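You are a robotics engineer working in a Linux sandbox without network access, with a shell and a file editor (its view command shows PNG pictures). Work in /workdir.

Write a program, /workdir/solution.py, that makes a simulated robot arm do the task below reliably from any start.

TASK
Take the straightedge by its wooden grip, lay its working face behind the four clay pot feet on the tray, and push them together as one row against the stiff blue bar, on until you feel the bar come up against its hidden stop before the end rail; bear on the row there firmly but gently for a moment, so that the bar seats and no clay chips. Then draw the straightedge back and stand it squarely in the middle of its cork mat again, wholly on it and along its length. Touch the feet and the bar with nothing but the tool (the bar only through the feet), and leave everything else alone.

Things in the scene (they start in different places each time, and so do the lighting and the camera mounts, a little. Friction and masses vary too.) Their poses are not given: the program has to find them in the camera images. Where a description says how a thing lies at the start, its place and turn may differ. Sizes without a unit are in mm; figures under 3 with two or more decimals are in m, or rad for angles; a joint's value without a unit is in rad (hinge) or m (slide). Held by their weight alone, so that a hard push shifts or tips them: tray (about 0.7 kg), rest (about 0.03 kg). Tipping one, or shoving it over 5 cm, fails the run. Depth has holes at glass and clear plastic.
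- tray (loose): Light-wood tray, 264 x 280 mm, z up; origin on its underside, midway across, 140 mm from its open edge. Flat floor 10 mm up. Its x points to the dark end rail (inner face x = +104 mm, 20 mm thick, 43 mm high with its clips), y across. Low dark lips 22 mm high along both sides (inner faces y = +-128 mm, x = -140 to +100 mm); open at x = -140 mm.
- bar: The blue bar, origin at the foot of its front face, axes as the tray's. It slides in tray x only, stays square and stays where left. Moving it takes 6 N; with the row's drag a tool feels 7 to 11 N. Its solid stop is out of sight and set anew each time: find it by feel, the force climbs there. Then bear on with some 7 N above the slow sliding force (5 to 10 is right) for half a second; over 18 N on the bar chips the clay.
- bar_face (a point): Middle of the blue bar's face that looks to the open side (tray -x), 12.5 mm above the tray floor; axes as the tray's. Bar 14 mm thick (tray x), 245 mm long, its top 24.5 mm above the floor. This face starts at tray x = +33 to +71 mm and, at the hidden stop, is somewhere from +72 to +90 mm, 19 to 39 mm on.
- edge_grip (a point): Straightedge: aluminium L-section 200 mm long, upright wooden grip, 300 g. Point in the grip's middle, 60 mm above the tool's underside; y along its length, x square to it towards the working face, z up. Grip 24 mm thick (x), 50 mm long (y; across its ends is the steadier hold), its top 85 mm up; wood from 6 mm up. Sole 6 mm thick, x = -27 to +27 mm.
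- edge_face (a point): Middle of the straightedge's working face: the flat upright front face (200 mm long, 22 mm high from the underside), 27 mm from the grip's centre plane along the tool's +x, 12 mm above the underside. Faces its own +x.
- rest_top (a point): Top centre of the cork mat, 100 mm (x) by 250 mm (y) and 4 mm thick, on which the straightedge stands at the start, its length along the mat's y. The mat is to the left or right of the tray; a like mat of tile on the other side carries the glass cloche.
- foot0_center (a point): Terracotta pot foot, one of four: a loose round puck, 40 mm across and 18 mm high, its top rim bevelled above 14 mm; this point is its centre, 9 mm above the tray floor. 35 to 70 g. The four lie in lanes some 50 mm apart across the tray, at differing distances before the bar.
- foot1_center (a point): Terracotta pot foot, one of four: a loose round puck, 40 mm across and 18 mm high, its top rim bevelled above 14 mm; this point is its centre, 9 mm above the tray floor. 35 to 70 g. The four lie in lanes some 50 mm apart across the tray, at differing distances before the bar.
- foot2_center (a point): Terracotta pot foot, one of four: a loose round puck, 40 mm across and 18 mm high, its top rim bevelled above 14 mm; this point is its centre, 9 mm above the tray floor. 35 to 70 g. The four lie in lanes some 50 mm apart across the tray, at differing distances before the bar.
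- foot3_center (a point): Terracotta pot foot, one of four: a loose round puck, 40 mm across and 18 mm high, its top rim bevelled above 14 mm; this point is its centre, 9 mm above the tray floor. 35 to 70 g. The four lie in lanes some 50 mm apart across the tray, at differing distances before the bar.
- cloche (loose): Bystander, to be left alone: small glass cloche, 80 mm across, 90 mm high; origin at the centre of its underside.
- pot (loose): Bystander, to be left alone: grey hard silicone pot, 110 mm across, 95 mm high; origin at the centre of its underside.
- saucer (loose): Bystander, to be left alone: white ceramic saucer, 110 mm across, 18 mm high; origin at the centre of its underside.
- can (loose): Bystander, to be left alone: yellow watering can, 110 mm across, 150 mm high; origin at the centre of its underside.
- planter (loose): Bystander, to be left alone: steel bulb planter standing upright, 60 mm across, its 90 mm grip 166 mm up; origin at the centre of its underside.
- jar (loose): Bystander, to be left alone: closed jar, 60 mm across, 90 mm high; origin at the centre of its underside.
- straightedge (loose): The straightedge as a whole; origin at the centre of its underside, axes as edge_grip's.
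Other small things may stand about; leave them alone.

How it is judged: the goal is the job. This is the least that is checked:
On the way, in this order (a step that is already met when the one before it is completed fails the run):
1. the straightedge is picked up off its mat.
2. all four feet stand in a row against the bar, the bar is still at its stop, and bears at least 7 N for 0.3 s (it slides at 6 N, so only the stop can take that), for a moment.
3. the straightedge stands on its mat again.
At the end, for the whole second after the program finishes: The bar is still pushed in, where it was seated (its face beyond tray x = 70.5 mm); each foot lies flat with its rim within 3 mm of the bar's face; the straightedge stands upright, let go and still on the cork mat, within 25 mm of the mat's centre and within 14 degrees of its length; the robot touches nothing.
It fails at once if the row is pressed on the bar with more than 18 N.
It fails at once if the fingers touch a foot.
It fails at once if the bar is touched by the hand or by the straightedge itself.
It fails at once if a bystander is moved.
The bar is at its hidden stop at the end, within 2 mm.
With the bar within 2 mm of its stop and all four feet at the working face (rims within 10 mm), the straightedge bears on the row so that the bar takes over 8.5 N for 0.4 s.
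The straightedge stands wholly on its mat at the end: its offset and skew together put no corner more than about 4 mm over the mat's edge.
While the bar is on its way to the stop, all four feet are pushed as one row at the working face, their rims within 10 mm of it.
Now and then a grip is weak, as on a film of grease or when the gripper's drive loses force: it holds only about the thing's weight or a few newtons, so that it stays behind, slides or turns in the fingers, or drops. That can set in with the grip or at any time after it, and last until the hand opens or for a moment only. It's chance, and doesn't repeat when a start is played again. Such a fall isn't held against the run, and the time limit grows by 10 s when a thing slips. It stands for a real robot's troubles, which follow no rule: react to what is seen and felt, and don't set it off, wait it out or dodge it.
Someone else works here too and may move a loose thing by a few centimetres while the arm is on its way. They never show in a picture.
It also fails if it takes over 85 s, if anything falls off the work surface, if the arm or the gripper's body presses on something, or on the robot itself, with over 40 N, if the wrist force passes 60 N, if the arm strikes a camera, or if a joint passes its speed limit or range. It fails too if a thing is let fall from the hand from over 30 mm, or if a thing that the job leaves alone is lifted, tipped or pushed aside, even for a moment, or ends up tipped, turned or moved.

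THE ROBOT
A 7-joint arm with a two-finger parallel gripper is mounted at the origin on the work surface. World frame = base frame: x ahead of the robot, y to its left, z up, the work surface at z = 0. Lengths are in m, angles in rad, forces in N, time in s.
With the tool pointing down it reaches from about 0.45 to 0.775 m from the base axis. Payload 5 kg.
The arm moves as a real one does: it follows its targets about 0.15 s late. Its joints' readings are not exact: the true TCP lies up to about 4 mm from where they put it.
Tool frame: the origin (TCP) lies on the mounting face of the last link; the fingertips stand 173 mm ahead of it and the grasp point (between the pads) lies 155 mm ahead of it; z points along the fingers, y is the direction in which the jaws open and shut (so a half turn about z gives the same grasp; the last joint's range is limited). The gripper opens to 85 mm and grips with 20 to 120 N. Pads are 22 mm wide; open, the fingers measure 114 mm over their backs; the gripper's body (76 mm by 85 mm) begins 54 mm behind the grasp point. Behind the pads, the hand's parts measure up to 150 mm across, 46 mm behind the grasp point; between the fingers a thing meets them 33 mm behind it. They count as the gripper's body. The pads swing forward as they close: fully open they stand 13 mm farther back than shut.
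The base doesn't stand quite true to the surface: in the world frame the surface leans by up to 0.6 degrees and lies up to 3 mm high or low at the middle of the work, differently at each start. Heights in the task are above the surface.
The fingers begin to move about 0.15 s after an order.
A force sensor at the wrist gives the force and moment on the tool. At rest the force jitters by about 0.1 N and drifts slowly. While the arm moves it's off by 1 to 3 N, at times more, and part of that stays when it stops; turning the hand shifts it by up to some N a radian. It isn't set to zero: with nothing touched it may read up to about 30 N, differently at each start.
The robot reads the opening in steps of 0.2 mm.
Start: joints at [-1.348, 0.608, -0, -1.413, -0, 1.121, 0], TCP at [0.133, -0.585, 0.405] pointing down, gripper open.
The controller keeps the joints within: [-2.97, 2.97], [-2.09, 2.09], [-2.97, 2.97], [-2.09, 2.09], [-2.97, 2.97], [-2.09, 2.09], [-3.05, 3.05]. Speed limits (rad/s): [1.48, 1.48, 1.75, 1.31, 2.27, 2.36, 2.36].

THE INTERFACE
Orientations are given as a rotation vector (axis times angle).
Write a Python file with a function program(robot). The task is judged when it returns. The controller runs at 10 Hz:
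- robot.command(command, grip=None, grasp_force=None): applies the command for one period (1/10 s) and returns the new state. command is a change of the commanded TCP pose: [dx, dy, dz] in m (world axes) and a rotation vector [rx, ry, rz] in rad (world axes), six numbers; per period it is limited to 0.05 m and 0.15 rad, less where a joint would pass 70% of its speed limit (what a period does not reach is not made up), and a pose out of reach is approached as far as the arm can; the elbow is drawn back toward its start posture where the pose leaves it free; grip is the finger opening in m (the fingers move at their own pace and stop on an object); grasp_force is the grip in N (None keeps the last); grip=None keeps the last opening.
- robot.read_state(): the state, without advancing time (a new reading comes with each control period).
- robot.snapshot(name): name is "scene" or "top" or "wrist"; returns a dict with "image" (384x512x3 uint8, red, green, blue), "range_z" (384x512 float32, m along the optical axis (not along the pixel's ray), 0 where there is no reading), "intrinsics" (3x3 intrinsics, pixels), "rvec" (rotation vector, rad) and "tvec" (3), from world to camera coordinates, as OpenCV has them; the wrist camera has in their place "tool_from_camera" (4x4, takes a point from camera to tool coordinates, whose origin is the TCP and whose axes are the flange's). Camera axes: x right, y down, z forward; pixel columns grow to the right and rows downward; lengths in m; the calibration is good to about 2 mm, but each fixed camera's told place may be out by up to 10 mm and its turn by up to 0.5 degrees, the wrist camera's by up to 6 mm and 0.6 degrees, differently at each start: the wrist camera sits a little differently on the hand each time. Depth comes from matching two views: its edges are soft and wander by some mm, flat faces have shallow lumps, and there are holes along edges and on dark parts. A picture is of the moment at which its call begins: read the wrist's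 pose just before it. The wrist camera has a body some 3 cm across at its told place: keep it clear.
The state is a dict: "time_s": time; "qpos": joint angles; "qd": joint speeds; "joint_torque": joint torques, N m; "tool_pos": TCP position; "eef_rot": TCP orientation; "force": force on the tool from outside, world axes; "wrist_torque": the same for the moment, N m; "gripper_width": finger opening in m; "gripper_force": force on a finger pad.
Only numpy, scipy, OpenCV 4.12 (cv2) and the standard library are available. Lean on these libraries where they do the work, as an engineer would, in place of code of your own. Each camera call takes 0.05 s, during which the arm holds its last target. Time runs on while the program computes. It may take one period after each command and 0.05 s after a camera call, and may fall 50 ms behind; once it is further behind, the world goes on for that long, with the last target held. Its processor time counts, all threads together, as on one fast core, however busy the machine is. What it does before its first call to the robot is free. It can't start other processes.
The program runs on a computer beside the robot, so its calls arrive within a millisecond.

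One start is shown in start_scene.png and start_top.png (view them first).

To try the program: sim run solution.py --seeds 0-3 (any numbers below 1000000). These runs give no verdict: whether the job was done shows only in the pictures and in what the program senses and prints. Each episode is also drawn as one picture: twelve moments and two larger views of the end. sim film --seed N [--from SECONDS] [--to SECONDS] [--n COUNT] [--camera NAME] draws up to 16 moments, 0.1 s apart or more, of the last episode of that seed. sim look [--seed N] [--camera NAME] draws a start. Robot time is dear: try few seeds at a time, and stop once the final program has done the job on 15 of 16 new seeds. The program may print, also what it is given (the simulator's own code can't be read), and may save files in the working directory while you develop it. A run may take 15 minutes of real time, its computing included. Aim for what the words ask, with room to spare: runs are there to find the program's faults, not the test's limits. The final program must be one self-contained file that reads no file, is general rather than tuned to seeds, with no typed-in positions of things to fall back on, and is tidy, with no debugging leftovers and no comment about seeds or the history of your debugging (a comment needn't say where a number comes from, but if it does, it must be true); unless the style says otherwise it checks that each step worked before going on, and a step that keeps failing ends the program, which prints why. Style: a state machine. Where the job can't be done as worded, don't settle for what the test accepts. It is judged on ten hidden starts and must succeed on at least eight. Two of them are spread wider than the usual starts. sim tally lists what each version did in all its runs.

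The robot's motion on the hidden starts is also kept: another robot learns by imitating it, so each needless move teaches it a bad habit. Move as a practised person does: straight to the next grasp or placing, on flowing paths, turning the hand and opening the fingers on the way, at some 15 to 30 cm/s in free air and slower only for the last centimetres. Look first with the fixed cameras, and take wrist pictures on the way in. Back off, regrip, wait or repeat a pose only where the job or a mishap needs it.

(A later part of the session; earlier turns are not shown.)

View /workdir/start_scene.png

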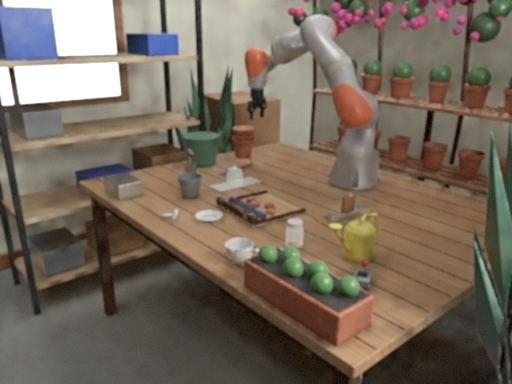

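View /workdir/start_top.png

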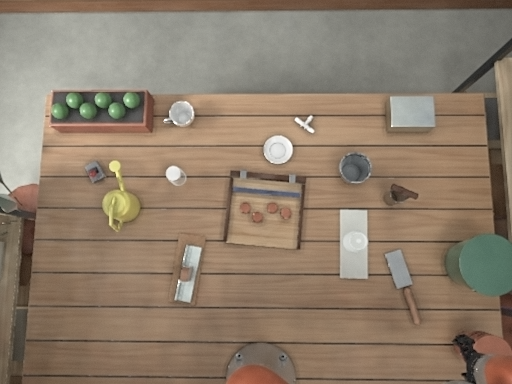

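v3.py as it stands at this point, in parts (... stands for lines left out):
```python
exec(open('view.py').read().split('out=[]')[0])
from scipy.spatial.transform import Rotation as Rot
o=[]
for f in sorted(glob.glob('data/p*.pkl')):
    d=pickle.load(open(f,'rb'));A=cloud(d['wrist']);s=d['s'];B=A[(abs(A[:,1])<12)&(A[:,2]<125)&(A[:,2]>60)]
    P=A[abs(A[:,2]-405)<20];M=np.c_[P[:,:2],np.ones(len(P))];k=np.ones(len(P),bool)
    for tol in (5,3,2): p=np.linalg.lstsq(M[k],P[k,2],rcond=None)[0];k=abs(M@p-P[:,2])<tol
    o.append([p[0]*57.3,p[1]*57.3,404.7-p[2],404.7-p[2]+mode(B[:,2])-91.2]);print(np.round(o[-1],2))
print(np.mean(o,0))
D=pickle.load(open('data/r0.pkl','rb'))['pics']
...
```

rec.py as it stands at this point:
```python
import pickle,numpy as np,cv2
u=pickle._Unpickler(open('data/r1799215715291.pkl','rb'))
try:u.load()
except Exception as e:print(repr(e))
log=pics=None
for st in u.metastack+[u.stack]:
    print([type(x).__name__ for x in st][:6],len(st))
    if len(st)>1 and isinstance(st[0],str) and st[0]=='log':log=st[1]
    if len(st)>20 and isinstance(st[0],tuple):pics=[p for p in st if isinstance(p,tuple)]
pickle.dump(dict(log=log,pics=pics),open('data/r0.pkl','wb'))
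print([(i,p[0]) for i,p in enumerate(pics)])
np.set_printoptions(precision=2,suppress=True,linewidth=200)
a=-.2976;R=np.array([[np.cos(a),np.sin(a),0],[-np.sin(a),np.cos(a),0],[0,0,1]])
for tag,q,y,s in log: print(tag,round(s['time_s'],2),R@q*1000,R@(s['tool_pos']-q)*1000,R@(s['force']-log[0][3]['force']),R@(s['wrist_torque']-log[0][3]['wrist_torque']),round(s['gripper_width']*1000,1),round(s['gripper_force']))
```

```bash
cd /workdir; cat > solution.py <<'E'
"""Seat a row of pot feet against the tray's bar with the straightedge, then put the tool back.

The top camera gives a first plan.  Wrist depth pictures, taken on the move, keep the poses of
the straightedge, mat, tray, feet and bar up to date and show any slip in the fingers.  The
bar's stop is found by force.  The job is a state machine (class Job); lengths are in m.
"""
import cv2
import numpy as np
from scipy import ndimage
from scipy.optimize import least_squares
from scipy.spatial.transform import Rotation

# Shapes, as (low corner, high corner) in each thing's own frame.
SOLE = np.array([[-0.027, -0.100, 0.0], [0.027, 0.100, 0.006]])
BLADE = np.array([[0.021, -0.100, 0.0], [0.027, 0.100, 0.022]])
GRIP = np.array([[-0.012, -0.025, 0.0], [0.012, 0.025, 0.085]])
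MAT = np.array([[-0.050, -0.125], [0.050, 0.125]])
TRAY = np.array([[-0.140, -0.140], [0.124, 0.140]])
FLOOR = np.array([[-0.140, -0.128], [0.104, 0.128]])
RAIL = np.array([[0.104, -0.140], [0.124, 0.140]])
SOLE_CORNERS = np.array([[x, y, 0.0] for x in SOLE[:, 0] for y in SOLE[:, 1]])
FACE_X, GRIP_TOP = BLADE[1, 0], GRIP[1, 2]
MAT_TOP, FLOOR_TOP, FOOT_TOP, BAR_TOP = 0.004, 0.010, 0.028, 0.0345   # above the table
FOOT_RADIUS, BAR_THICKNESS = 0.020, 0.014
STOP_RANGE = (0.072, 0.090)             # tray x of the bar's face at its stop

# The hand.
OPEN, GRASP_FORCE = 0.085, 110.0
PAD_FRONT, OPEN_TIP = 0.011, 0.160      # tool x of the pads' edge, tool z of the open fingertips
GRIP_DEPTH = 0.130                      # tool z of the grip's top when it is held
FLIP = np.diag([1.0, -1.0, -1.0])       # from an upright frame to the hand pointing down
WRIST_RANGE = 3.03

# Motion.
DT = 0.1
SPEED, CLIMB_SPEED, SWEEP_SPEED, PUSH_SPEED = 0.28, 0.18, 0.07, 0.007
ACCELERATION, BRAKING = 0.7, 0.4
TURN_LENGTH = 0.2                       # m of travel that count as much as a radian of turn
CARRY_HEIGHT = 0.055                    # sole above the table; clears all of the tray
SKIM = 0.004                            # sole above the tray's floor while pushing

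# Feel.
BEAR_FORCE, BEAR_TIME = 7.0, 0.6        # above the sliding force
STOP_RISE = 2.5                         # rise above the sliding force that marks the stop
USUAL_SLIDING = 7.0                     # stands in until the sliding force has been measured
STIFFNESS = 5000.0                      # N/m, hand against the stop
MAX_GRASPS = 6


class Failure(Exception):
    """A step cannot be completed; the message says why."""


# ---------------------------------------------------------------------------- geometry

def transform(rotation, position):
    pose = np.eye(4)
    pose[:3, :3], pose[:3, 3] = rotation, position
    return pose


def planar(x, y, yaw=0.0, z=0.0):
    return transform(Rotation.from_euler("z", yaw).as_matrix(), [x, y, z])


def moved(pose, points):
    return points @ pose[:3, :3].T + pose[:3, 3]


def local(pose, points):
    return (points - pose[:3, 3]) @ pose[:3, :3]


def relative(frame, pose):
    return np.linalg.inv(frame) @ pose


def yaw_of(pose):
    return np.arctan2(pose[1, 0], pose[0, 0])


def wrap(angle):
    return (angle + np.pi) % (2 * np.pi) - np.pi


def box_distance(points, box):
    """Signed distance to a box, or in plan to a rectangle; negative inside."""
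    beyond = np.maximum(box[0] - points[..., :box.shape[1]], points[..., :box.shape[1]] - box[1])
    return np.linalg.norm(np.maximum(beyond, 0), axis=-1) + np.minimum(beyond.max(-1), 0)


def tool_distance(points):
    return np.min([box_distance(points, box) for box in (SOLE, BLADE, GRIP)], axis=0)


def thinned(points, count):
    return points[np.linspace(0, len(points) - 1, min(count, len(points))).astype(int)]


def blobs(mask, smallest):
    count, labels, stats, _ = cv2.connectedComponentsWithStats(mask.astype(np.uint8))
    return [labels == i for i in range(1, count) if stats[i, cv2.CC_STAT_AREA] >= smallest]


def eroded(mask, size=3):
    return cv2.erode(mask.astype(np.uint8), np.ones((size, size), np.uint8)) > 0


def peak(values):
    """The most common of some lengths, to 0.1 mm."""
    edges = np.arange(values.min() - 0.002, values.max() + 0.002, 0.0001)
    counts = ndimage.gaussian_filter1d(np.histogram(values, edges)[0].astype(float), 6)
    return edges[counts.argmax()] + 0.00005


def fit_plane(points, tolerance):
    """Coefficients (a, b, c) of the plane z = a x + b y + c that most of the points lie in."""
    points = thinned(points, 2000)
    rows, z = np.c_[points[:, :2], np.ones(len(points))], points[:, 2]
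    picks = np.random.default_rng(0).integers(len(points), size=(80, 3))
    trials = (np.linalg.pinv(rows[picks]) @ z[picks][..., None])[..., 0]
    plane = trials[(np.abs(trials @ rows.T - z) < tolerance).sum(1).argmax()]
    for _ in range(3):
        near = np.abs(rows @ plane - z) < tolerance
        plane = np.linalg.lstsq(rows[near], z[near], rcond=None)[0]
    return plane


def above(plane, points):
    return points[..., 2] - points[..., :2] @ plane[:2] - plane[2]


def pixel_rays(shot, stride=1):
    k = shot["intrinsics"]
    rows, columns = shot["range_z"].shape
    v, u = np.mgrid[:rows:stride, :columns:stride]
    return np.stack([(u - k[0, 2]) / k[0, 0], (v - k[1, 2]) / k[1, 1], np.ones(u.shape)], -1)


# ---------------------------------------------------------------------------- seeing

class TopView:
    """A picture from the top camera: coarse, but it shows the whole table."""

    def __init__(self, shot):
        self.image, self.intrinsics = shot["image"], shot["intrinsics"]
        self.rotation = cv2.Rodrigues(np.asarray(shot["rvec"], float))[0]
        self.centre = -self.rotation.T @ shot["tvec"]
        self.rays = pixel_rays(shot) @ self.rotation
        depth = cv2.medianBlur(shot["range_z"], 3)
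        points = self.centre + self.rays * depth[..., None]
        table = fit_plane(points[(depth > 0) & (np.abs(points[..., 2]) < 0.04)], 0.005)
        self.height = np.where(depth > 0, above(table, points), 0.0)
        self.glass = eroded(depth == 0, 7)

    def at_height(self, mask, height):
        rays = self.rays[mask]
        return self.centre + rays * ((height - self.centre[2]) / rays[:, 2])[:, None]

    def mean_over(self, picture, pose, xs, ys, z):
        """Mean of a picture over a grid of points given in a thing's frame."""
        grid = np.array([[x, y, z] for x in xs for y in ys])
        seen = (moved(pose, grid) - self.centre) @ self.rotation.T @ self.intrinsics.T
        return ndimage.map_coordinates(picture, (seen[:, 1::-1] / seen[:, 2:]).T, order=1).mean()

    def straightedge(self):
        """A post as tall as the grip, with grey metal reaching out on two opposite sides."""
        colour = cv2.cvtColor(self.image, cv2.COLOR_RGB2HSV)[..., 1].astype(float)
        span = np.linspace(0.045, 0.095, 5)

        def greyness(pose):
            return min(self.mean_over(colour, pose, (-0.040, 0.040), end * span, 0.010)
                       - self.mean_over(colour, pose, (-0.015, 0, 0.015), end * span, 0.010)
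                       for end in (-1, 1))

        poses = []
        for blob in blobs(self.height > 0.055, 30):
            if blob.sum() < 260 and np.percentile(self.height[blob], 80) < 0.115:
                x, y, _ = self.at_height(blob, self.height[blob]).mean(0)
                poses += [planar(x, y, yaw, MAT_TOP) for yaw in np.radians(np.arange(0, 180, 4))]
        pose = max(poses, key=greyness, default=None)
        if pose is None or greyness(pose) < 10:
            return None
        return max((pose, pose @ planar(0, 0, np.pi)), key=lambda p: self.mean_over(
            self.height, p, (0.020, 0.024, 0.028), np.r_[-span, span], 0.016))

    def tray(self):
        """The tray's pose and the tray x of the bar's face, from the blue bar and the rail."""
        red, green, blue = np.moveaxis(self.image.astype(float), -1, 0)
        blueness = (blue - np.maximum(red, green)) / (blue + 20)
        low = (self.height > 0.012) & (self.height < 0.06)
        bars = []
        for share in (0.12, 0.06, 0.02):
            for blob in blobs((blueness > share) & low, 60):
                points = self.at_height(blob, BAR_TOP)[:, :2].astype(np.float32)
                centre, size, _ = cv2.minAreaRect(points)
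                if min(size) < 0.035:
                    along = cv2.fitLine(points, cv2.DIST_L2, 0, 0.01, 0.01).ravel()
                    bars.append((abs(max(size) - 0.245), centre, np.arctan2(-along[0], along[1])))
        if not bars or min(bars)[0] > 0.08:
            return None
        _, centre, yaw = min(bars)
        trials = [(planar(*centre, turn) @ planar(-face - BAR_THICKNESS / 2, 0), face)
                  for turn in (yaw, yaw + np.pi) for face in np.arange(0.020, 0.080, 0.002)]
        across = np.linspace(-0.13, 0.13, 20)
        return max(trials, key=lambda trial: self.mean_over(
            self.height, trial[0], (0.108, 0.114, 0.120), across, 0.038))

    def obstacles(self, tool):
        """Points on whatever stands taller than the tray, the straightedge and the arm apart."""
        tall = eroded((self.height > 0.05) & (self.height < 0.26), 2)
        points = np.r_[self.at_height(tall, self.height[tall]), self.at_height(self.glass, 0.095)]
        reach = np.hypot(points[:, 0], points[:, 1])
        apart = box_distance(local(tool, points), GRIP[:, :2]) > 0.03
        return points[apart & (reach > 0.25) & (reach < 0.95)]


def wrist_camera_mount(shot):
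    """The wrist camera's mount, shifted so that the open pads are seen where they really are."""
    mount = np.array(shot["tool_from_camera"], float)
    points = moved(mount, pixel_rays(shot) * shot["range_z"][..., None])[shot["range_z"] > 0]
    points = points[(np.abs(points[:, 0]) < 0.025) & (np.abs(points[:, 1]) < 0.065)
                    & (points[:, 2] > 0.130) & (points[:, 2] < 0.175)]
    pads = points[points[:, 2] < 0.150]
    left, right = pads[pads[:, 1] < 0, 1], pads[pads[:, 1] > 0, 1]
    if min(len(left), len(right)) < 100:
        return mount
    y = (peak(left) + peak(right)) / 2
    edges = points[np.abs(np.abs(points[:, 1] - y) - OPEN / 2 - 0.0035) < 0.0025]
    x = peak(edges[edges[:, 2] < 0.150, 0])
    # Depth is soft at the tips, so their outline is projected onto the plane of the pads' edges.
    rays = edges[np.abs(edges[:, 0] - x) < 0.008] - mount[:3, 3]
    z = mount[2, 3] + np.percentile(rays[:, 2] * (x - mount[0, 3]) / rays[:, 0], 99.5)
    mount[:3, 3] += np.clip([PAD_FRONT - x, -y, OPEN_TIP - z], -0.012, 0.012)
    return mount


class WristView:
    """A wrist depth picture as points in the world and heights above the table.

    The tray and the mat are given as poses in the table's plane (z = 0); to_world() lays such
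    a pose on the table as this picture measures it.
    """

    def __init__(self, shot, hand, opening, mount, last_table=None):
        self.hand = hand
        depth = cv2.medianBlur(shot["range_z"], 3)[::2, ::2].copy()
        in_hand = moved(mount, pixel_rays(shot, 2) * depth[..., None])
        x, y, z = np.moveaxis(in_hand, -1, 0)
        fingers = (z < 0.176) & (np.abs(y) > opening / 2 - 0.002) & (np.abs(x) < 0.03)
        self.valid = eroded((depth > 0) & (z > 0.118) & ~fingers)
        step = cv2.morphologyEx(depth, cv2.MORPH_GRADIENT, np.ones((3, 3), np.uint8))
        self.smooth = self.valid & (step < 0.045 * depth)
        self.points = moved(hand, in_hand)
        self.table = self._find_table(last_table)
        self.height = above(self.table, self.points)
        self.plan = np.dstack([self.points[..., :2], self.height])
        image = shot["image"][::2, ::2].astype(int)
        self.blue = image[..., 2] > image[..., 0]

    def _find_table(self, last_table):
        """The lowest of the parallel flats in view, unless the tray's floor hides the table."""
        low = self.points[self.smooth & (np.abs(self.points[..., 2]) < 0.025)]
        if len(low) < 500:
            return np.zeros(3) if last_table is None else last_table
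        plane = fit_plane(low, 0.0011)
        levels = above(plane, low)
        lowest = np.percentile(levels, 3)
        plane[2] += peak(levels[np.abs(levels - lowest) < 0.002])
        if last_table is not None:
            under_hand = np.r_[self.hand[:2, 3], 1.0]
            if (plane - last_table) @ under_hand > 0.7 * FLOOR_TOP:
                plane[2] -= FLOOR_TOP
        return plane

    def to_world(self, pose):
        a, b, _ = self.table
        lean = Rotation.from_rotvec([b, -a, 0]).as_matrix()
        return transform(lean @ pose[:3, :3],
                         pose[:3, 3] + [0, 0, self.table @ np.r_[pose[:2, 3], 1.0]])

    def to_table(self, pose):
        a, b, _ = self.table
        lean = Rotation.from_rotvec([b, -a, 0]).as_matrix()
        return transform(lean.T @ pose[:3, :3], np.r_[pose[:2, 3], above(self.table, pose[:3, 3])])

    def flat_at(self, height):
        return eroded(self.valid & (np.abs(self.height - height) < 0.0018))

    def fit_straightedge(self, pose):
        """The straightedge's full pose, refined from a guess; None if it does not fit."""
        cloud = self.points[self.smooth]
        pivot = np.array([0, 0, 0.04])
        for gate, scale in ((0.012, 0.002), (0.004, 0.0007)):
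            points = local(pose, cloud)
            points = points[(box_distance(points, SOLE[:, :2]) < gate) & (points[:, 2] > 0.003)]
            points = points[tool_distance(points) < gate]
            high = points[:, 2] > 0.032
            if min(high.sum(), (~high).sum()) < 60:
                return None
            points = np.r_[thinned(points[high], 250), thinned(points[~high], 550)]

            def shift(step):
                turn = cv2.Rodrigues(step[3:])[0]
                return transform(turn, step[:3] + pivot - turn @ pivot)

            fit = least_squares(
                lambda step: np.r_[tool_distance(local(shift(step), points)), 0.05 * step[:3]],
                np.zeros(6), loss="cauchy", f_scale=scale, x_scale=[1, 1, 1, 15, 15, 15],
                max_nfev=10, ftol=1e-3)
            pose = pose @ shift(fit.x)
        points = local(pose, cloud)
        points = points[box_distance(points, SOLE[:, :2]) < 0.002]
        on_tool = points[np.abs(tool_distance(points)) < 0.0015]
        top = on_tool[on_tool[:, 2] > 0.06]
        blade = on_tool[(on_tool[:, 2] > 0.016) & (on_tool[:, 0] > 0.018)]
        sole = on_tool[(on_tool[:, 2] < 0.008) & (on_tool[:, 2] > 0.004)]
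        if len(top) < 50 or len(blade) < 25 or len(sole) < 100 or np.ptp(sole[:, 1]) < 0.13:
            return None
        # No face in view fixes the lengthwise place; the two ends of the grip do.
        ends = np.percentile(top[:, 1], [1, 99])
        return pose @ planar(0, ends.mean()) if ends[1] - ends[0] > 0.04 else pose

    def find_straightedge(self, near):
        """The straightedge standing anywhere around a place, turned in any way."""
        distance = np.linalg.norm(self.points[..., :2] - near[:2], axis=-1)
        posts = blobs(self.smooth & (self.height > 0.068) & (distance < 0.2), 40)
        for post in sorted(posts, key=lambda blob: distance[blob].mean())[:3]:
            points = self.points[post]
            if np.ptp(points, axis=0).max() > 0.07:
                continue
            cap = fit_plane(points[points[:, 2] > np.percentile(points[:, 2], 95) - 0.010], 0.001)
            top = points[np.abs(above(cap, points)) < 0.002].mean(0)
            up = Rotation.align_vectors([[-cap[0], -cap[1], 1]], [[0, 0, 1]])[0].as_matrix()
            stand = transform(up, top - GRIP_TOP * up[:, 2])
            around = local(stand, self.points[self.smooth])
            around = thinned(around[(np.hypot(around[:, 0], around[:, 1]) < 0.1)
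                                    & (np.abs(around[:, 2] - 0.015) < 0.012)], 500)
            turns = [planar(0, 0, yaw) for yaw in np.radians(np.arange(0, 360, 5))]
            misfit = np.abs(tool_distance(np.array([local(turn, around) for turn in turns])))
            pose = self.fit_straightedge(stand @ turns[np.minimum(misfit, 0.008).sum(1).argmin()])
            if pose is not None:
                return pose
        return None

    def _fit_outline(self, pose, areas):
        """Refine a pose in plan from (mask, rectangle, +1 if inside it or -1 if outside it)."""
        rims = [(thinned(self.plan[mask & ~eroded(mask)], 700), box, side)
                for mask, box, side in areas]

        def trespass(step):
            trial = pose @ planar(*step)
            depths = [np.maximum(side * box_distance(local(trial, rim), box) + 0.004, 0)
                      for rim, box, side in rims]
            return np.concatenate(depths + [step * [0.2, 0.2, 0.02]])

        fit = least_squares(trespass, np.zeros(3), loss="soft_l1", f_scale=0.003,
                            x_scale=[1, 1, 8], max_nfev=15, ftol=1e-3)
        return pose @ planar(*fit.x)

    def _main_patch(self, height, pose, box):
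        """The flat patches at a height that reach well into the place where a thing was."""
        expected = box_distance(local(pose, self.plan), box)
        patches = [patch for patch in blobs(self.flat_at(height) & (expected < 0.08), 150)
                   if expected[patch].min() < -0.005]
        return np.any(patches, axis=0) if patches else np.zeros_like(self.valid)

    def fit_mat(self, pose):
        cork = self._main_patch(MAT_TOP, pose, MAT)
        if cork.sum() < 400:
            return None
        return self._fit_outline(pose, [(cork, MAT, 1), (self.flat_at(0.0), MAT, -1)])

    def fit_tray(self, pose):
        floor = self._main_patch(FLOOR_TOP, pose, FLOOR)
        if floor.sum() < 2500:
            return None
        rail = (self.smooth & (np.abs(self.height - 0.041) < 0.004) & ~self.blue
                & (box_distance(local(pose, self.plan), RAIL) < 0.02))
        return self._fit_outline(pose, [(floor, FLOOR, 1), (self.flat_at(0.0), TRAY, -1),
                                        (eroded(rail), RAIL, 1)])

    def bar(self, tray):
        """The tray x of the bar's face and the bar's turn in the tray's frame, if it is in view."""
        points = local(tray, self.plan)
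        top = (self.valid & self.blue & (np.abs(self.height - BAR_TOP) < 0.003)
               & (np.abs(points[..., 1]) < 0.110) & (box_distance(points, FLOOR) < 0))
        points = points[top]
        if len(points) < 300 or top[:3].any() or np.ptp(points[:, 1]) < 0.15:
            return None
        slope, middle = np.polyfit(points[:, 1], points[:, 0], 1)
        return middle - BAR_THICKNESS / 2, -np.arctan(slope)

    def feet(self, tray, tool):
        """Centres, in the tray's frame, of the feet in view; one cut off lies beyond its rim."""
        points = local(tray, self.plan)
        tops = (self.valid & (np.abs(self.height - FOOT_TOP) < 0.002) & ~self.blue
                & (box_distance(points, FLOOR) < -0.003)
                & (tool_distance(local(tool, self.points)) > 0.004))
        centres = []
        for top in blobs(eroded(tops), 40):
            low, high = points[top][:, :2].min(0), points[top][:, :2].max(0)
            if 0.018 < high[1] - low[1] < 0.045:
                centres.append([low[0] + (high[1] - low[1]) / 2, (low[1] + high[1]) / 2])
        return np.array(centres).reshape(-1, 2)


# ---------------------------------------------------------------------------- moving

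def braking_speed(distance):
    """The speed from which the hand can just come to rest within a distance."""
    half_step = BRAKING * DT / 2
    return min(np.sqrt(half_step ** 2 + 2 * BRAKING * distance) - half_step, distance / DT)


def limited(vector, length):
    return vector * min(1.0, length / max(np.linalg.norm(vector), 1e-12))


def coordinates(hand):
    """x, y, z, yaw, pitch and roll of the hand, with the yaw inside the last joint's range."""
    yaw, pitch, roll = Rotation.from_matrix(hand[:3, :3] @ FLIP).as_euler("ZYX")
    bearing = np.arctan2(hand[1, 3], hand[0, 3])
    yaw = bearing + np.clip(wrap(yaw - bearing), -WRIST_RANGE, WRIST_RANGE)
    return np.r_[hand[:3, 3], yaw, np.clip([pitch, roll], -0.5, 0.5)]


def hand_pose(place):
    return transform(Rotation.from_euler("ZYX", place[3:]).as_matrix() @ FLIP, place[:3])


def way_to(start, goal):
    """The way between two places, round the robot's base: x, y and the turn as a length."""
    (r0, a0), (r1, a1) = [(np.hypot(*p[:2]), np.arctan2(p[1], p[0])) for p in (start, goal)]
    out, around = np.array([np.cos(a0), np.sin(a0)]), np.array([-np.sin(a0), np.cos(a0)])
    return np.r_[(r1 - r0) * out + r0 * (a1 - a0) * around, TURN_LENGTH * (goal[3] - start[3])]


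class Arm:
    """Keeps the commanded pose and steers it smoothly to goals that may change on the way."""

    def __init__(self, robot):
        self.robot = robot
        self.state = robot.read_state()
        self.target = coordinates(self.pose)
        self.velocity = np.zeros(6)
        self.free_lift = self.state["force"][2]
        self.opening = OPEN
        self.cycles_still = 0

    @property
    def pose(self):
        return transform(Rotation.from_rotvec(self.state["eef_rot"]).as_matrix(),
                         self.state["tool_pos"])

    @property
    def lag(self):
        return self.target[:3] - self.state["tool_pos"]

    def step(self, change=np.zeros(6)):
        """Change the commanded coordinates, for one control period."""
        turn = hand_pose(self.target + change)[:3, :3] @ hand_pose(self.target)[:3, :3].T
        self.state = self.robot.command(np.r_[change[:3], Rotation.from_matrix(turn).as_rotvec()],
                                        grip=self.opening, grasp_force=GRASP_FORCE)
        self.target, self.velocity = self.target + change, change / DT
        # The controller drops what it cannot reach; at rest the shortfall shows.
        self.cycles_still = self.cycles_still + 1 if np.abs(change).max() < 2e-4 else 0
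        if self.cycles_still >= 5:
            actual = coordinates(self.pose)
            if np.any(np.abs(actual - self.target) > [0.002] * 3 + [0.02] * 3):
                self.target = actual

    def distance_to(self, hand):
        return np.linalg.norm(way_to(self.target, coordinates(hand)))

    def steer(self, hand, rise=0.0, speed=SPEED):
        """One period towards a pose, held higher by `rise`; it climbs before it travels."""
        goal = coordinates(hand)
        way, climb = way_to(self.target, goal), goal[2] + rise - self.target[2]
        speed *= np.interp(climb, [0.012, 0.037], [1, 0])
        wanted = limited(way / DT, min(speed, braking_speed(np.linalg.norm(way))))
        level = self.velocity[[0, 1, 3]] * [1, 1, TURN_LENGTH]
        level += limited(wanted - level, ACCELERATION * DT)
        wanted = np.sign(climb) * min(CLIMB_SPEED, braking_speed(abs(climb)))
        vertical = self.velocity[2] + limited(wanted - self.velocity[2], ACCELERATION * DT)
        if climb < 0 and self.state["force"][2] - self.free_lift > 15:
            vertical = max(0.001 - self.lag[2], 0) / DT     # it has landed on something: yield
        tilt = limited((goal[4:] - self.target[4:]) / (2 * DT), 0.3)
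        self.step(DT * np.r_[level[:2], vertical, level[2] / TURN_LENGTH, tilt])

    def coasting_end(self):
        """Where the hand would come to rest if it began to brake now."""
        level = self.velocity * [1, 1, 0, 1, 0, 0]
        speed = np.linalg.norm(level[[0, 1, 3]] * [1, 1, TURN_LENGTH])
        return hand_pose(self.target + level * speed / (2 * BRAKING))


# ---------------------------------------------------------------------------- the job

class Slip(Exception):
    """The straightedge has left the fingers, or can no longer be made out in them."""


class Job:
    """The state machine.  Each state is a method that returns the next state, or None at the end.

    survey > reach > grasp > carry_in > sweep > push > bear > draw_back > carry_out > touch_down
    > release > inspect.  A slip leads through put_down, or after a drop through search, back
    to reach, and the job goes on from where it had got to.
    """

    def __init__(self, robot):
        self.robot, self.arm = robot, Arm(robot)
        self.mount = self.view = self.obstacles = None
        self.tool = None                # the straightedge in the world
        self.in_hand = None             # the straightedge in the hand, while it is held
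        self.as_grasped = None          # the same, as the fingers closed
        self.mat = self.tray = None     # in the table's plane
        self.bar_face = None            # tray x
        self.feet = np.empty((0, 2))    # tray x and y
        self.lane = 0.0                 # tray y of the row's middle
        self.spot = None                # where put_down stands the straightedge
        self.tare = self.sliding = None
        self.slipped = self.seated = self.placed = False
        self.grasps = self.seatings = self.cycles_blind = 0

    def run(self):
        state = self.survey
        while state:
            print(f"{self.arm.state['time_s']:5.1f} s  {state.__name__}")
            try:
                state = state()
            except Slip as slip:
                print(f"         {slip}")
                state = self.touch_down if self.holding() else self.search

    def cycles(self, seconds, complaint):
        """The control periods of a step that has to finish in a given time."""
        yield from range(round(seconds / DT))
        raise Failure(complaint)

    # -- looking and feeling

    def look(self):
        state = self.arm.state = self.robot.read_state()
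        shot = self.robot.snapshot("wrist")
        self.view = WristView(shot, self.arm.pose, state["gripper_width"], self.mount,
                              self.view and self.view.table)
        self.cycles_blind = 0

    def look_for_tool(self):
        self.look()
        tool = self.view.find_straightedge(self.tool[:3, 3])
        if tool is not None:
            self.tool = tool
        return tool is not None

    def holding(self):
        return self.arm.state["gripper_width"] > 0.02 and self.arm.opening < OPEN

    def watch_grip(self, every):
        """Feel the grip, and look at it every few periods.  True if a picture was taken."""
        state = self.arm.state
        if not self.holding():
            raise Slip("the straightedge has dropped")
        weak = state["gripper_force"] < 0.4 * GRASP_FORCE
        self.cycles_blind += 1
        if self.cycles_blind < every and not (weak and not self.slipped):
            return False
        self.look()
        tool = self.view.fit_straightedge(self.view.hand @ self.in_hand)
        if tool is None:
            tool = self.view.find_straightedge(self.view.hand[:3, 3])
        if tool is None:
            raise Slip("the straightedge is lost from sight")
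        self.tool, self.in_hand = tool, relative(self.view.hand, tool)
        shift = np.linalg.norm(moved(self.in_hand, SOLE_CORNERS)
                               - moved(self.as_grasped, SOLE_CORNERS), axis=1).max()
        if shift > 0.035 and state["gripper_force"] < 1:
            raise Slip("the straightedge has dropped")
        if (weak or shift > 0.005) and not self.slipped:
            print(f"         weak grip: {state['gripper_force']:.0f} N on the pads, "
                  f"tool shifted {shift * 1000:.1f} mm")
            self.slipped = True
        return True

    def update_mat(self):
        mat = self.view.fit_mat(self.mat)
        if mat is not None:
            self.mat = mat
        return mat is not None

    def update_tray(self):
        """Bring tray, bar and feet up to date.  Returns whether (tray, bar) were seen."""
        tray = self.view.fit_tray(self.tray)
        if tray is None:
            return False, False
        bar = self.view.bar(tray)
        if bar is not None:
            self.bar_face, tray = bar[0], tray @ planar(bar[0], 0, bar[1]) @ planar(-bar[0], 0)
        self.tray = tray
        feet = self.view.feet(tray, self.tool)
        if len(feet):
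            self.feet = feet
        if len(feet) == 4:
            self.lane = np.clip((feet[:, 1].min() + feet[:, 1].max()) / 2, -0.018, 0.018)
        return True, bar is not None

    def pushing_load(self):
        """The force with which the tool pushes along the tray, and the moment about the hand."""
        state = self.arm.state
        return np.array([-state["force"] @ self.tray[:3, 0], state["wrist_torque"][2]])

    # -- places; poses of the straightedge are in the table's frame here

    def standing(self):
        return self.view.to_table(self.tool)

    def hand_for(self, pose):
        return self.view.to_world(pose) @ np.linalg.inv(self.in_hand)

    def on_tray(self, face_x, lift=SKIM):
        return self.tray @ planar(face_x - FACE_X, self.lane, 0, FLOOR_TOP + lift)

    def rearmost_rim(self):
        return self.feet[:, 0].min(initial=self.bar_face - FOOT_RADIUS) - FOOT_RADIUS

    def between_lips(self, pose):
        """Whether the straightedge is over the tray's floor, behind the feet."""
        pose = relative(self.tray, pose)
        corners = moved(pose, SOLE_CORNERS)
        return (np.abs(corners[:, 1]).max() < FLOOR[1, 1] - 0.002 and pose[0, 3] > -0.130
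                and abs(yaw_of(pose)) < 0.2 and pose[0, 3] + FACE_X < self.rearmost_rim() + 0.005)

    def ground_under(self, pose):
        """The height of the flat ground under the straightedge; None if it is not clear."""
        if self.between_lips(pose):
            return FLOOR_TOP
        outline = moved(pose, np.array([[x, y, 0] for x in SOLE[:, 0]
                                        for y in np.linspace(*SOLE[:, 1], 11)]))
        if (box_distance(local(self.tray, outline), TRAY).min() < 0.015
                or box_distance(local(pose, self.obstacles), SOLE[:, :2]).min(initial=1) < 0.03):
            return None
        return MAT_TOP if box_distance(local(self.mat, outline), MAT).min() < 0 else 0.0

    def carry_height(self, goal):
        """The height at which the straightedge clears everything on its way to a goal."""
        place, end = self.arm.target.copy(), coordinates(self.hand_for(goal))
        height = CARRY_HEIGHT
        for steps_left in range(16, 0, -1):
            place[[0, 1, 3]] += way_to(place, end) * [1, 1, 1 / TURN_LENGTH] / steps_left
            points = local(planar(*place[[0, 1, 3]]), self.obstacles)
            swept = box_distance(points, SOLE[:, :2]) < 0.02
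            height = max(height, points[swept, 2].max(initial=0) + 0.02)
        return height

    def carry(self, goal, height, may_land=True):
        """One period of carrying, coming down as the goal nears.  Returns the way still to go."""
        hand = self.hand_for(goal)
        distance, lift = self.arm.distance_to(hand), max(height - goal[2, 3], 0)
        rise = np.interp(distance, [0.004, 0.005 + 0.8 * lift], [0, lift]) if may_land else lift
        self.arm.steer(hand, rise)
        return max(self.arm.distance_to(hand), abs(self.arm.target[2] - hand[2, 3]))

    def found_spot(self, back=0.0):
        """Choose the place just ahead for putting a slipping tool down, if the ground is clear."""
        pose = self.view.to_table(self.arm.coasting_end() @ self.in_hand)
        pose = planar(*pose[:2, 3], yaw_of(pose)) @ planar(-back, 0)
        ground = self.ground_under(pose)
        if ground is not None:
            self.spot = pose @ planar(0, 0, 0, ground + 0.001)
        return ground is not None

    def ease_off(self):
        """Choose a place on the tray, just clear of the row, for a tool that slips in pushing."""
        face_x = relative(self.tray, self.standing())[0, 3] + FACE_X
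        self.spot = self.on_tray(face_x - 0.004, 0.001)
        return self.put_down

    def push_step(self, advance, twist=0.0):
        """Advance along the tray, turning about the upright so that the row is loaded evenly."""
        self.arm.step(np.r_[advance * self.view.to_world(self.tray)[:3, 0], twist, 0, 0])

    # -- states

    def survey(self):
        self.mount = wrist_camera_mount(self.robot.snapshot("wrist"))
        for _ in self.cycles(0.5, "the top camera does not show the straightedge and the tray"):
            top = TopView(self.robot.snapshot("top"))
            self.tool, tray = top.straightedge(), top.tray()
            if self.tool is not None and tray is not None:
                self.tray, self.bar_face = tray
                self.mat = planar(*self.tool[:2, 3], yaw_of(self.tool))
                self.obstacles = top.obstacles(self.tool)
                return self.reach
            self.arm.step()

    def reach(self):
        """Come down over the grip, following it with the wrist camera."""
        arm, cycles_unseen = self.arm, np.inf
        for _ in self.cycles(12, "could not bring the hand to the straightedge's grip"):
            hand = self.tool @ transform(FLIP, [0, 0, GRIP_TOP + GRIP_DEPTH])
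            distance = arm.distance_to(hand)
            rise = np.interp(distance, [0.008, 0.018, 0.15, 0.4], [0, 0.055, 0.14, 0.18])
            if cycles_unseen > 6:
                rise = max(rise, min(0.1, arm.target[2] - hand[2, 3]))
            elif distance < 0.001 and np.linalg.norm(hand[:3, 3] - arm.state["tool_pos"]) < 0.004:
                return self.grasp
            arm.steer(hand, rise)
            cycles_unseen += 1
            self.cycles_blind += 1
            if distance < 0.2 and self.cycles_blind >= 3:
                if self.look_for_tool():
                    cycles_unseen = 0
                    if not self.grasps:
                        self.update_mat()
                elif distance < 0.002 and cycles_unseen > 12:
                    return self.search

    def grasp(self):
        self.grasps += 1
        if self.grasps > MAX_GRASPS:
            raise Failure("the straightedge keeps slipping from the fingers")
        self.arm.opening, width = 0.0, OPEN
        for cycle in self.cycles(3, "the fingers do not close"):
            self.arm.step()
            state = self.arm.state
            settled = cycle > 3 and abs(state["gripper_width"] - width) < 0.0005
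            width = state["gripper_width"]
            if settled or state["gripper_force"] > 0.8 * GRASP_FORCE:
                break
        self.look()
        tool = self.view.fit_straightedge(self.tool)
        self.slipped = self.placed = False
        if tool is None or abs(width - 2 * GRIP[1, 1]) > 0.005:
            print(f"         missed the grip: fingers {width * 1000:.1f} mm apart")
            return self.release
        self.tool = tool
        self.in_hand = self.as_grasped = relative(self.view.hand, tool)
        self.cycles_blind = 1
        if self.grasps > 1:
            self.update_tray()
        if self.between_lips(self.standing()) and self.standing()[2, 3] < FLOOR_TOP + SKIM:
            return self.draw_back if self.seated else self.sweep
        return self.carry_out if self.seated else self.carry_in

    def carry_in(self):
        """Lift the straightedge and lay its face behind the feet."""
        def goal():
            return self.on_tray(self.rearmost_rim() - 0.020 if len(self.feet) else -0.100)

        height, seen = self.carry_height(goal()), False
        for _ in self.cycles(10, "could not lay the straightedge behind the feet"):
            if self.carry(goal(), height, seen and len(self.feet) > 0) < 0.005:
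                return self.put_down if self.slipped and self.found_spot() else self.sweep
            if self.watch_grip(3) and self.arm.distance_to(self.hand_for(goal())) < 0.2:
                seen = self.update_tray()[0]
            if self.slipped and self.found_spot():
                return self.put_down

    def sweep(self):
        """Gather the feet at the face and bring them up to the bar, square to it."""
        loads, bar_seen = [], False
        for _ in self.cycles(8, "could not bring the row up to the bar"):
            loads.append(self.pushing_load())
            self.tare = np.median(loads, axis=0)
            hand = self.hand_for(self.on_tray(self.bar_face - 2 * FOOT_RADIUS
                                              - (0.003 if bar_seen else 0.012)))
            arrived = self.arm.distance_to(hand) < 0.0015 and len(loads) > 3
            if bar_seen and (arrived or (loads[-1][0] - self.tare[0] > 5 and len(loads) > 3)):
                return self.push
            self.arm.steer(hand, speed=SWEEP_SPEED)
            if self.watch_grip(3 if bar_seen or len(loads) > 1 else 1):
                bar_seen = self.update_tray()[1] or bar_seen
            if self.slipped:
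                return self.ease_off()

    def evening_twist(self, force, moment):
        """A small turn away from the end of the row that bears more than its share."""
        return np.clip(0.002 * moment, -0.001, 0.001) if force > 4 else 0.0

    def push(self):
        """Slide the bar slowly, learning its sliding force, until the force climbs."""
        start, forces = self.arm.target[:2].copy(), []
        room = STOP_RANGE[1] - self.bar_face + 0.015
        for _ in self.cycles(12, "the bar does not come to its stop"):
            force, moment = self.pushing_load() - self.tare
            if force > 3.5 and (self.sliding is None or force < self.sliding + 1.5):
                forces.append(force)
            if len(forces) >= 7 and (self.sliding is not None or np.ptp(forces[-6:]) < 1.5):
                self.sliding = np.median(forces[-12:])
            if force > (self.sliding + STOP_RISE if self.sliding else USUAL_SLIDING + 5):
                return self.bear
            if np.linalg.norm(self.arm.target[:2] - start) > room:
                raise Failure("felt no stop where the bar should have met it")
            self.push_step(PUSH_SPEED * DT, self.evening_twist(force, moment))
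            self.watch_grip(4)
            if self.slipped:
                return self.ease_off()

    def bear(self):
        """Hold the row against the stop, firmly but gently, then check the row by sight."""
        sliding, start, held = self.sliding or USUAL_SLIDING, self.arm.target[:2].copy(), 0.0
        for _ in self.cycles(5, "could not hold the bearing force at the stop"):
            force, moment = self.pushing_load() - self.tare
            excess = force - sliding
            print(f"DBG bear {force:.1f} {excess:.1f} {moment:.2f}")
            held = held + DT if abs(excess - BEAR_FORCE) < 1.5 else 0.0
            if held > BEAR_TIME + DT / 2:
                break
            if excess < 1 and not self.slipped:
                return self.push
            if np.linalg.norm(self.arm.target[:2] - start) > 0.008:
                raise Failure("the tray gives way before the bearing force is reached")
            advance = np.clip(0.3 * (BEAR_FORCE - excess) / STIFFNESS, -0.001, 0.0004)
            self.push_step(advance, self.evening_twist(force, moment) / 2)
            self.watch_grip(4)
            if self.slipped:
                return self.ease_off()
        self.watch_grip(1)
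        self.update_tray()
        gaps = self.bar_face - FOOT_RADIUS - self.feet[:, 0]
        print(f"         slid at {sliding:.1f} N, bore {force:.1f} N; bar at "
              f"{self.bar_face * 1000:.1f} mm, gaps {np.round(gaps * 1000, 1)} mm")
        self.seated = (len(gaps) == 4 and gaps.max() < 0.003
                       and self.bar_face > STOP_RANGE[0] - 0.005)
        self.seatings += 1
        if not self.seated and self.seatings > 2:
            raise Failure("the row is not seated against the bar at its stop")
        return self.draw_back

    def draw_back(self):
        """Draw the face straight back from the row, rising once it is clear."""
        start = relative(self.tray, self.standing())[0, 3] + FACE_X
        goal = self.on_tray(min(start - 0.02, self.bar_face - (0.150 if self.seated else 0.060)))
        hand = self.hand_for(goal)
        whole = self.arm.distance_to(hand)
        for _ in self.cycles(4, "could not draw the straightedge back"):
            left = self.arm.distance_to(hand)
            if not self.seated and left < 0.002:
                return self.sweep
            if self.seated and left < min(0.06, whole / 2):
                return self.carry_out
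            rise = np.interp(whole - left, [0.005, 0.040], [0, 0.035]) if self.seated else 0.0
            self.arm.steer(hand, rise)
            self.watch_grip(3)
            if self.slipped and whole - left > 0.005 and self.found_spot():
                return self.put_down

    def carry_out(self):
        """Carry the straightedge to the middle of its mat, wherever that now lies."""
        def goal():
            return self.mat @ planar(0, 0, 0, MAT_TOP + 0.001)

        height, seen = self.carry_height(goal()), False
        for _ in self.cycles(10, "could not bring the straightedge over its mat"):
            left = self.carry(goal(), height, seen)
            if left < 0.001:
                self.placed = True
                return self.touch_down
            if self.watch_grip(3) and left < 0.2:
                seen = self.update_mat() or seen
            if self.slipped and left > 0.08 and self.found_spot():
                return self.put_down

    def put_down(self):
        """Bring a slipping straightedge down to the ground, to take a fresh grip."""
        for _ in self.cycles(6, "could not put the slipping straightedge down"):
            sole = moved(self.standing(), SOLE_CORNERS)[:, 2].max()
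            if sole < self.spot[2, 3] + 0.001 and np.linalg.norm(self.arm.velocity[:2]) < 0.03:
                return self.release
            if self.carry(self.spot, min(sole, CARRY_HEIGHT)) < 0.001:
                return self.touch_down
            self.watch_grip(2)

    def touch_down(self):
        """Sink until the ground is felt to take the straightedge's weight."""
        arm = self.arm
        carried = min(arm.state["force"][2], arm.free_lift - 2)
        for cycle in self.cycles(15, "felt no ground under the straightedge"):
            if arm.state["force"][2] > carried + 1.8 and cycle > 0 or not self.holding():
                break
            sinking = 0.0 if arm.lag[2] < -0.0015 else 0.0003 if cycle < 12 else 0.0005
            arm.step(np.array([0, 0, -sinking, 0, 0, 0]))
        return self.release

    def release(self):
        arm = self.arm
        arm.opening = OPEN
        arm.step(np.array([0, 0, np.clip(-arm.lag[2], 0, 0.001), 0, 0, 0]))
        for _ in self.cycles(2, "the fingers do not open"):
            if arm.state["gripper_width"] > 0.066:
                break
            arm.step()
        if self.placed:
            return self.inspect
        return self.reach if self.look_for_tool() else self.search

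    def search(self):
        """Rise with the hand open until the straightedge comes into view."""
        arm = self.arm
        arm.opening = OPEN
        end = coordinates(arm.coasting_end())
        end[2], end[4:] = 0.38, 0
        for cycle in self.cycles(5, "cannot find the straightedge"):
            arm.steer(hand_pose(end))
            if cycle >= 3 and cycle % 2 and self.look_for_tool():
                return self.reach
            if cycle == 20:
                tool = TopView(self.robot.snapshot("top")).straightedge()
                if tool is not None and np.linalg.norm((tool - self.tool)[:2, 3]) > 0.02:
                    self.tool = tool
                    return self.reach

    def inspect(self):
        """Lift the hand clear, and check on the way that the tool stands wholly on its mat."""
        arm, seen = self.arm, False
        clear = planar(0, 0, 0, 0.07) @ hand_pose(arm.target)
        for cycle in self.cycles(3, "could not lift the hand clear"):
            arm.steer(clear)
            if cycle >= 3 and not seen:
                seen = self.look_for_tool() and self.update_mat()
            if clear[2, 3] - arm.state["tool_pos"][2] < 0.01:
                break
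        if not seen:
            raise Failure("cannot see whether the straightedge stands on its mat")
        pose = relative(self.mat, self.standing())
        margin = -box_distance(moved(pose, SOLE_CORNERS), MAT).max()
        print(f"         {np.hypot(*pose[:2, 3]) * 1000:.1f} mm off the mat's centre, skew "
              f"{np.degrees(yaw_of(pose)):.1f} deg, corners {margin * 1000:.1f} mm inside")
        return None if margin > 0.008 and pose[2, 2] > 0.99 else self.reach


def program(robot):
    try:
        Job(robot).run()
        print("done: the row is seated and the straightedge is back on its mat")
    except Failure as failure:
        print(f"stopped: {failure}")
E
cat > off.py <<'E'
import pickle,glob,time
from solution import *
np.set_printoptions(precision=1,suppress=True,linewidth=170,legacy='1.25')
def fmt(p):
    return None if p is None else np.r_[p[:3,3]*1000,np.degrees(Rotation.from_matrix(p[:3,:3]).as_euler('ZYX'))].round(2).tolist()
if __name__=='__main__':
  for f in sorted(glob.glob('data/p*.pkl')):
    d=pickle.load(open(f,'rb'));t0=time.process_time();m=wrist_camera_mount(d['wrist']);t1=time.process_time();T=TopView(d['top']);a=T.straightedge();b=T.tray();o=T.obstacles(a)
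    print((m-d['wrist']['tool_from_camera'])[:3,3]*1000,fmt(a),fmt(b[0]),round(b[1],3),len(o),round(t1-t0,3),round(time.process_time()-t1,3))
  P=pickle.load(open('data/r0.pkl','rb'))['pics']
  m=wrist_camera_mount(P[0][2]);T=TopView(P[1][2]);tool=T.straightedge();tray,bf=T.tray();mat=planar(*tool[:2,3],yaw_of(tool));tab=None;ih=None
  for i,(tag,s,sh) in enumerate(P):
    if tag=='top' or i<5:continue
    t0=time.process_time()
    hand=transform(Rotation.from_rotvec(s['eef_rot']).as_matrix(),s['tool_pos']);V=WristView(sh,hand,s['gripper_width'],m,tab);tab=V.table;t1=time.process_time()
    p=V.find_straightedge(tool[:3,3]) if i<17 else V.fit_straightedge(tool if ih is None else hand@ih)
    if p is not None:
        tool=p
        if i>=17: ih=relative(hand,p)
    t2=time.process_time();x=''
    if i<22:
        q=V.fit_mat(mat);mat=mat if q is None else q
    else:
        q=V.fit_tray(tray);tray=tray if q is None else q
        if q is not None:
            b=V.bar(tray);x=(b and (round(b[0]*1000,1),round(np.degrees(b[1]+yaw_of(tray)-yaw_of(tool)),2)),(V.feet(tray,tool)*1000).round(1).tolist())
    t3=time.process_time()
    print(i,tag,round(tab@np.r_[hand[:2,3],1]*1000,1),fmt(p if i<17 or p is None else transform(FLIP,0)@ih),q if q is None else np.array(fmt(q))[[0,1,3]],x,np.diff([t0,t1,t2,t3])*1000)
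E
OMP_NUM_THREADS=1 OPENBLAS_NUM_THREADS=1 python3 off.py
```

```text
[ 2.6 -3.2  7.4] [461.25, -341.52, 4.0, 100.0, 0.0, 0.0] [670.82, 89.29, 0.0, -16.99, 0.0, 0.0] 0.052 5644 0.024 0.045
[-1.9 -1.1  1.3] [395.13, -307.24, 4.0, 88.0, 0.0, 0.0] [592.14, 16.09, 0.0, -15.13, 0.0, 0.0] 0.068 5388 0.011 0.046
[1.5 2.7 6.6] [566.58, -244.48, 4.0, 80.0, 0.0, 0.0] [632.2, 103.87, 0.0, 14.96, 0.0, 0.0] 0.05 5099 0.011 0.042
[-0.8 -1.4  7.3] [395.97, -260.6, 4.0, 80.0, 0.0, 0.0] [646.54, 16.47, 0.0, 3.01, 0.0, 0.0] 0.058 5176 0.015 0.042
[ 3.9 -1.8  4.4] [506.62, -354.24, 4.0, 88.0, 0.0, 0.0] [592.07, -46.34, 0.0, -14.29, 0.0, 0.0] 0.062 5192 0.008 0.035
[-0.8 -3.1  9.8] [498.36, 305.75, 4.0, 80.0, 0.0, 0.0] [631.72, -23.23, 0.0, -4.31, 0.0, 0.0] 0.04 5380 0.009 0.041
[-4.7 -2.6  2.8] [470.62, 367.96, 4.0, 76.0, 0.0, 0.0] [656.15, -13.62, 0.0, -8.14, 0.0, 0.0] 0.056 5357 0.01 0.037
[-0.3  0.6  6.5] [578.46, -313.93, 4.0, 104.0, 0.0, 0.0] [637.51, 0.57, 0.0, -9.26, 0.0, 0.0] 0.05 5136 0.011 0.046
[1.2 1.1 6.2] [391.84, 235.28, 4.0, 84.0, 0.0, 0.0] [595.32, -3.91, 0.0, 9.81, 0.0, 0.0] 0.046 5357 0.014 0.034
[2.9 2.6 3.2] [483.04, -291.0, 4.0, 92.0, 0.0, 0.0] [599.68, 45.58, 0.0, -12.22, 0.0, 0.0] 0.058 5240 0.008 0.043
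[ 4.6 -2.5  2.3] [389.14, 392.63, 4.0, 84.0, 0.0, 0.0] [604.83, -64.87, 0.0, -15.97, 0.0, 0.0] 0.052 5004 0.008 0.045
[-0.9 -3.6  8. ] [534.0, 383.45, 4.0, 100.0, 0.0, 0.0] [629.63, 11.01, 0.0, 9.06, 0.0, 0.0] 0.072 5103 0.009 0.039
5 over -3.1 None [ 467.8 -328.9   95.4]  [ 5.5  1.6 13.1]
6 over -2.9 [458.99, -344.72, 1.67, 98.97, -0.68, -0.12] [ 466.8 -329.5   95.4]  [ 6.5 51.4  9.7]
7 over -2.7 [458.83, -345.64, 1.17, 99.98, -0.5, 0.16] [ 466.5 -330.6   95.1]  [ 5.6 47.3 10.9]
8 over -2.4 [459.25, -346.11, 1.36, 99.26, -0.19, 0.17] [ 466.1 -331.    95.2]  [ 5.7 49.2 10.1]
9 over -2.4 [458.68, -345.77, 1.51, 99.0, -0.28, 0.12] [ 467.  -331.4   95. ]  [ 5.3 43.6  9.6]
10 overstill -2.4 [458.88, -345.88, 1.57, 99.29, -0.05, 0.12] [ 466.6 -331.5   95.1]  [ 5.1 43.8  8.9]
11 over2 -2.3 [458.42, -346.12, 1.57, 99.44, -0.25, 0.17] [ 466.8 -331.6   95.3]  [ 6.  48.   9.1]
12 over2 -2.2 [459.11, -346.04, 1.6, 99.11, -0.15, 0.16] [ 467.1 -331.4   95.1]  [ 5.9 46.6  9.3]
13 over2still -2.3 [458.91, -346.21, 1.59, 99.1, -0.1, 0.15] [ 466.8 -331.4   95.1]  [ 5.4 49.5 11.1]
14 down -2.3 [458.96, -346.08, 1.64, 99.23, -0.12, 0.14] [ 467.3 -331.3   95. ]  [ 5.8 49.7 11. ]
15 down -2.3 [459.44, -345.97, 1.69, 99.18, -0.07, 0.15] [ 467.1 -331.2   95. ]  [ 5.4 58.2  9.9]
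16 downstill -2.3 [459.63, -345.99, 1.69, 99.18, -0.03, 0.17] [ 467.2 -331.3   95.1]  [ 5.7 56.9  9.3]
17 close -2.3 [-5.7, 0.5, -215.73, -0.5, -0.1, 0.2] [ 467.3 -331.7   95.1]  [ 5.6 34.1  9.6]
18 lift -2.2 [-5.62, 0.54, -215.77, -0.42, -0.14, 0.24] [ 467.3 -331.6   95.1]  [ 5.4 27.3  9.1]
19 lift -2.2 [-5.72, 0.55, -215.75, -0.37, -0.11, 0.24] [ 466.9 -331.7   95.1]  [ 5.8 28.9  9. ]
20 liftstill -2.2 [-5.79, 0.52, -215.76, -0.38, -0.01, 0.23] [ 467.1 -331.6   95.1]  [ 5.7 29.7  9.7]
21 carry -2.3 [-5.72, 0.56, -215.78, -0.41, -0.09, 0.26] [ 467.  -331.5   95.1]  [ 5.2 29.   8.6]
22 carry -2.1 [-5.62, 0.56, -215.77, -0.39, -0.15, 0.24] None  [ 5.4 29.1  4.5]
23 carry -1.9 [-5.79, 0.58, -215.75, -0.43, -0.06, 0.25] None  [ 5.  31.   4.6]
24 carry -1.4 [-5.75, 0.6, -215.76, -0.41, -0.09, 0.25] None  [ 5.3 28.5  4.8]
25 carry -1.0 [-5.77, 0.52, -215.77, -0.37, -0.09, 0.24] [667.8  86.3 -16.6] (None, []) [ 5.8 29.7 36.4]
26 carry -0.5 [-5.84, 0.57, -215.76, -0.36, -0.06, 0.25] [666.5  84.5 -16.5] (None, [[-28.2, 23.3], [1.8, -25.4], [-13.9, -72.2]]) [ 4.8 29.6 39.1]
27 carry -0.0 [-5.83, 0.68, -215.78, -0.44, -0.1, 0.27] [662.7  87.  -19.3] (None, [[11.2, -22.3], [-29.7, 73.6], [-23.7, 22.9], [-6.1, -72.6]]) [ 5.3 27.2 38.7]
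28 carry 0.2 [-5.86, 0.55, -215.78, -0.38, -0.07, 0.26] [663.2  88.6 -17.8] (None, [[10.1, -23.8], [-7.5, -74.3], [-23.3, 22.3], [-28.1, 73.3]]) [ 5.2 27.8 36.6]
29 carrystill 0.3 [-5.81, 0.57, -215.75, -0.43, -0.06, 0.24] [664.3  88.8 -16.2] (None, [[8.7, -24.0], [-10.4, -74.0], [-23.9, 23.0], [-28.1, 74.0]]) [ 5.  31.4 38.2]
31 lower 0.2 [-5.79, 0.53, -215.76, -0.41, -0.14, 0.23] [664.2  88.6 -16.4] (None, [[7.6, -24.4], [-10.2, -74.3], [-22.8, 22.8], [-27.3, 74.0]]) [ 5.1 28.  35.9]
32 lower 0.3 [-5.78, 0.62, -215.78, -0.46, -0.15, 0.26] [665.1  87.5 -17.2] (None, [[8.4, -23.8], [-10.9, -73.4], [-25.4, 22.3], [-29.0, 73.5]]) [ 5.5 33.  38.7]
33 lowerstill 0.3 [-5.83, 0.54, -215.76, -0.37, -0.06, 0.25] [666.6  87.5 -16.2] (None, [[6.5, -24.4], [-13.7, -73.4], [-26.6, 22.6], [-30.0, 74.1]]) [ 5.5 32.  38.3]
34 push 0.3 [-5.82, 0.54, -215.78, -0.45, -0.07, 0.23] [665.9  86.6 -17.7] (None, [[7.5, -23.2], [-10.3, -73.0], [-25.4, 22.3], [-31.5, 74.1]]) [ 5.  31.1 37.1]
35 push 0.4 [-5.75, 0.51, -215.79, -0.41, -0.08, 0.2] [666.   87.  -17.2] (None, [[6.7, -23.2], [-10.8, -73.2], [-26.0, 23.0], [-30.3, 74.1]]) [ 5.2 29.3 34.6]
36 push 0.4 [-5.86, 0.55, -215.76, -0.45, -0.07, 0.21] [666.1  87.5 -16. ] ((51.0, 0.87), [[6.5, -23.8], [-11.0, -73.7], [-13.6, 72.7], [-14.7, 22.3]]) [ 5.7 29.4 34.3]
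37 push 0.4 [-5.87, 0.59, -215.78, -0.37, -0.06, 0.21] [666.1  87.4 -16.3] ((51.3, 0.7), [[7.8, -23.8], [5.7, 72.5], [4.9, 21.0], [3.5, -72.9]]) [ 4.6 28.8 35.1]
38 push 0.4 [-5.79, 0.47, -215.79, -0.35, -0.09, 0.22] [672.1  85.6 -16.8] ((45.2, 0.76), [[19.6, 72.7], [18.6, 19.8], [18.2, -25.0], [17.9, -72.5]]) [ 6.2 31.8 37.5]
39 slow 0.4 [-6.1, 0.55, -215.8, -0.27, 0.15, 0.24] [667.6  87.5 -16.8] ((61.2, 0.63), [[42.3, 18.7], [42.3, -25.6], [43.9, 72.0], [41.5, -72.8]]) [ 5.1 32.1 38. ]
40 slow 0.4 [-6.09, 0.56, -215.79, -0.2, 0.11, 0.26] [669.1  86.4 -16.8] ((66.5, 0.56), [[47.9, 19.7], [47.1, -24.5], [48.1, 72.5], [47.3, -72.7]]) [ 4.7 31.1 36.6]
41 slow 0.4 [-6.06, 0.52, -215.76, -0.17, 0.13, 0.26] [669.1  86.7 -16.7] ((73.5, 0.48), [[55.6, 18.9], [55.8, 71.9], [54.1, -24.9], [54.3, -72.8]]) [ 5.  29.7 37.1]
42 hold 0.5 [-6.29, 0.56, -215.82, -0.49, 0.28, 0.25] [672.8  86.1 -17.4] ((74.3, 0.16), [[56.5, 71.9], [56.0, 19.0], [56.5, -25.0], [56.3, -73.3]]) [ 4.6 32.1 39.8]
43 back 0.3 [-5.77, 0.58, -215.78, -0.44, -0.14, 0.24] [672.6  85.8 -16.9] ((73.4, 0.15), [[54.7, 71.4], [53.6, 19.0], [53.3, -26.1], [53.3, -73.9]]) [ 5.1 34.2 35.8]
44 up 0.4 [-5.86, 0.58, -215.78, -0.4, -0.06, 0.23] [676.3  86.5 -17.8] ((70.0, 0.16), [[50.0, 71.9], [50.7, 18.4], [51.4, -26.7], [52.1, -73.8]]) [ 4.9 27.7 37.7]
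45 return 0.3 [-5.84, 0.55, -215.8, -0.38, -0.1, 0.24] [674.2  87.2 -18.5] ((72.2, -1.61), [[51.9, 72.3], [52.5, 19.2], [53.6, -25.2], [54.0, -73.1]]) [ 4.6 29.5 38.2]
46 return 0.0 [-5.88, 0.52, -215.78, -0.42, -0.05, 0.23] [673.   87.3 -18.1] (None, [[52.7, 72.1], [54.5, 18.5], [53.3, -25.7], [55.3, -73.6]]) [ 5.1 29.6 37.1]
47 return -0.4 [-5.78, 0.5, -215.79, -0.37, -0.1, 0.24] [672.   84.4 -17.6] (None, [[51.4, 19.8], [54.0, -24.1], [55.1, -71.8]]) [ 5.2 26.8 35.6]
```

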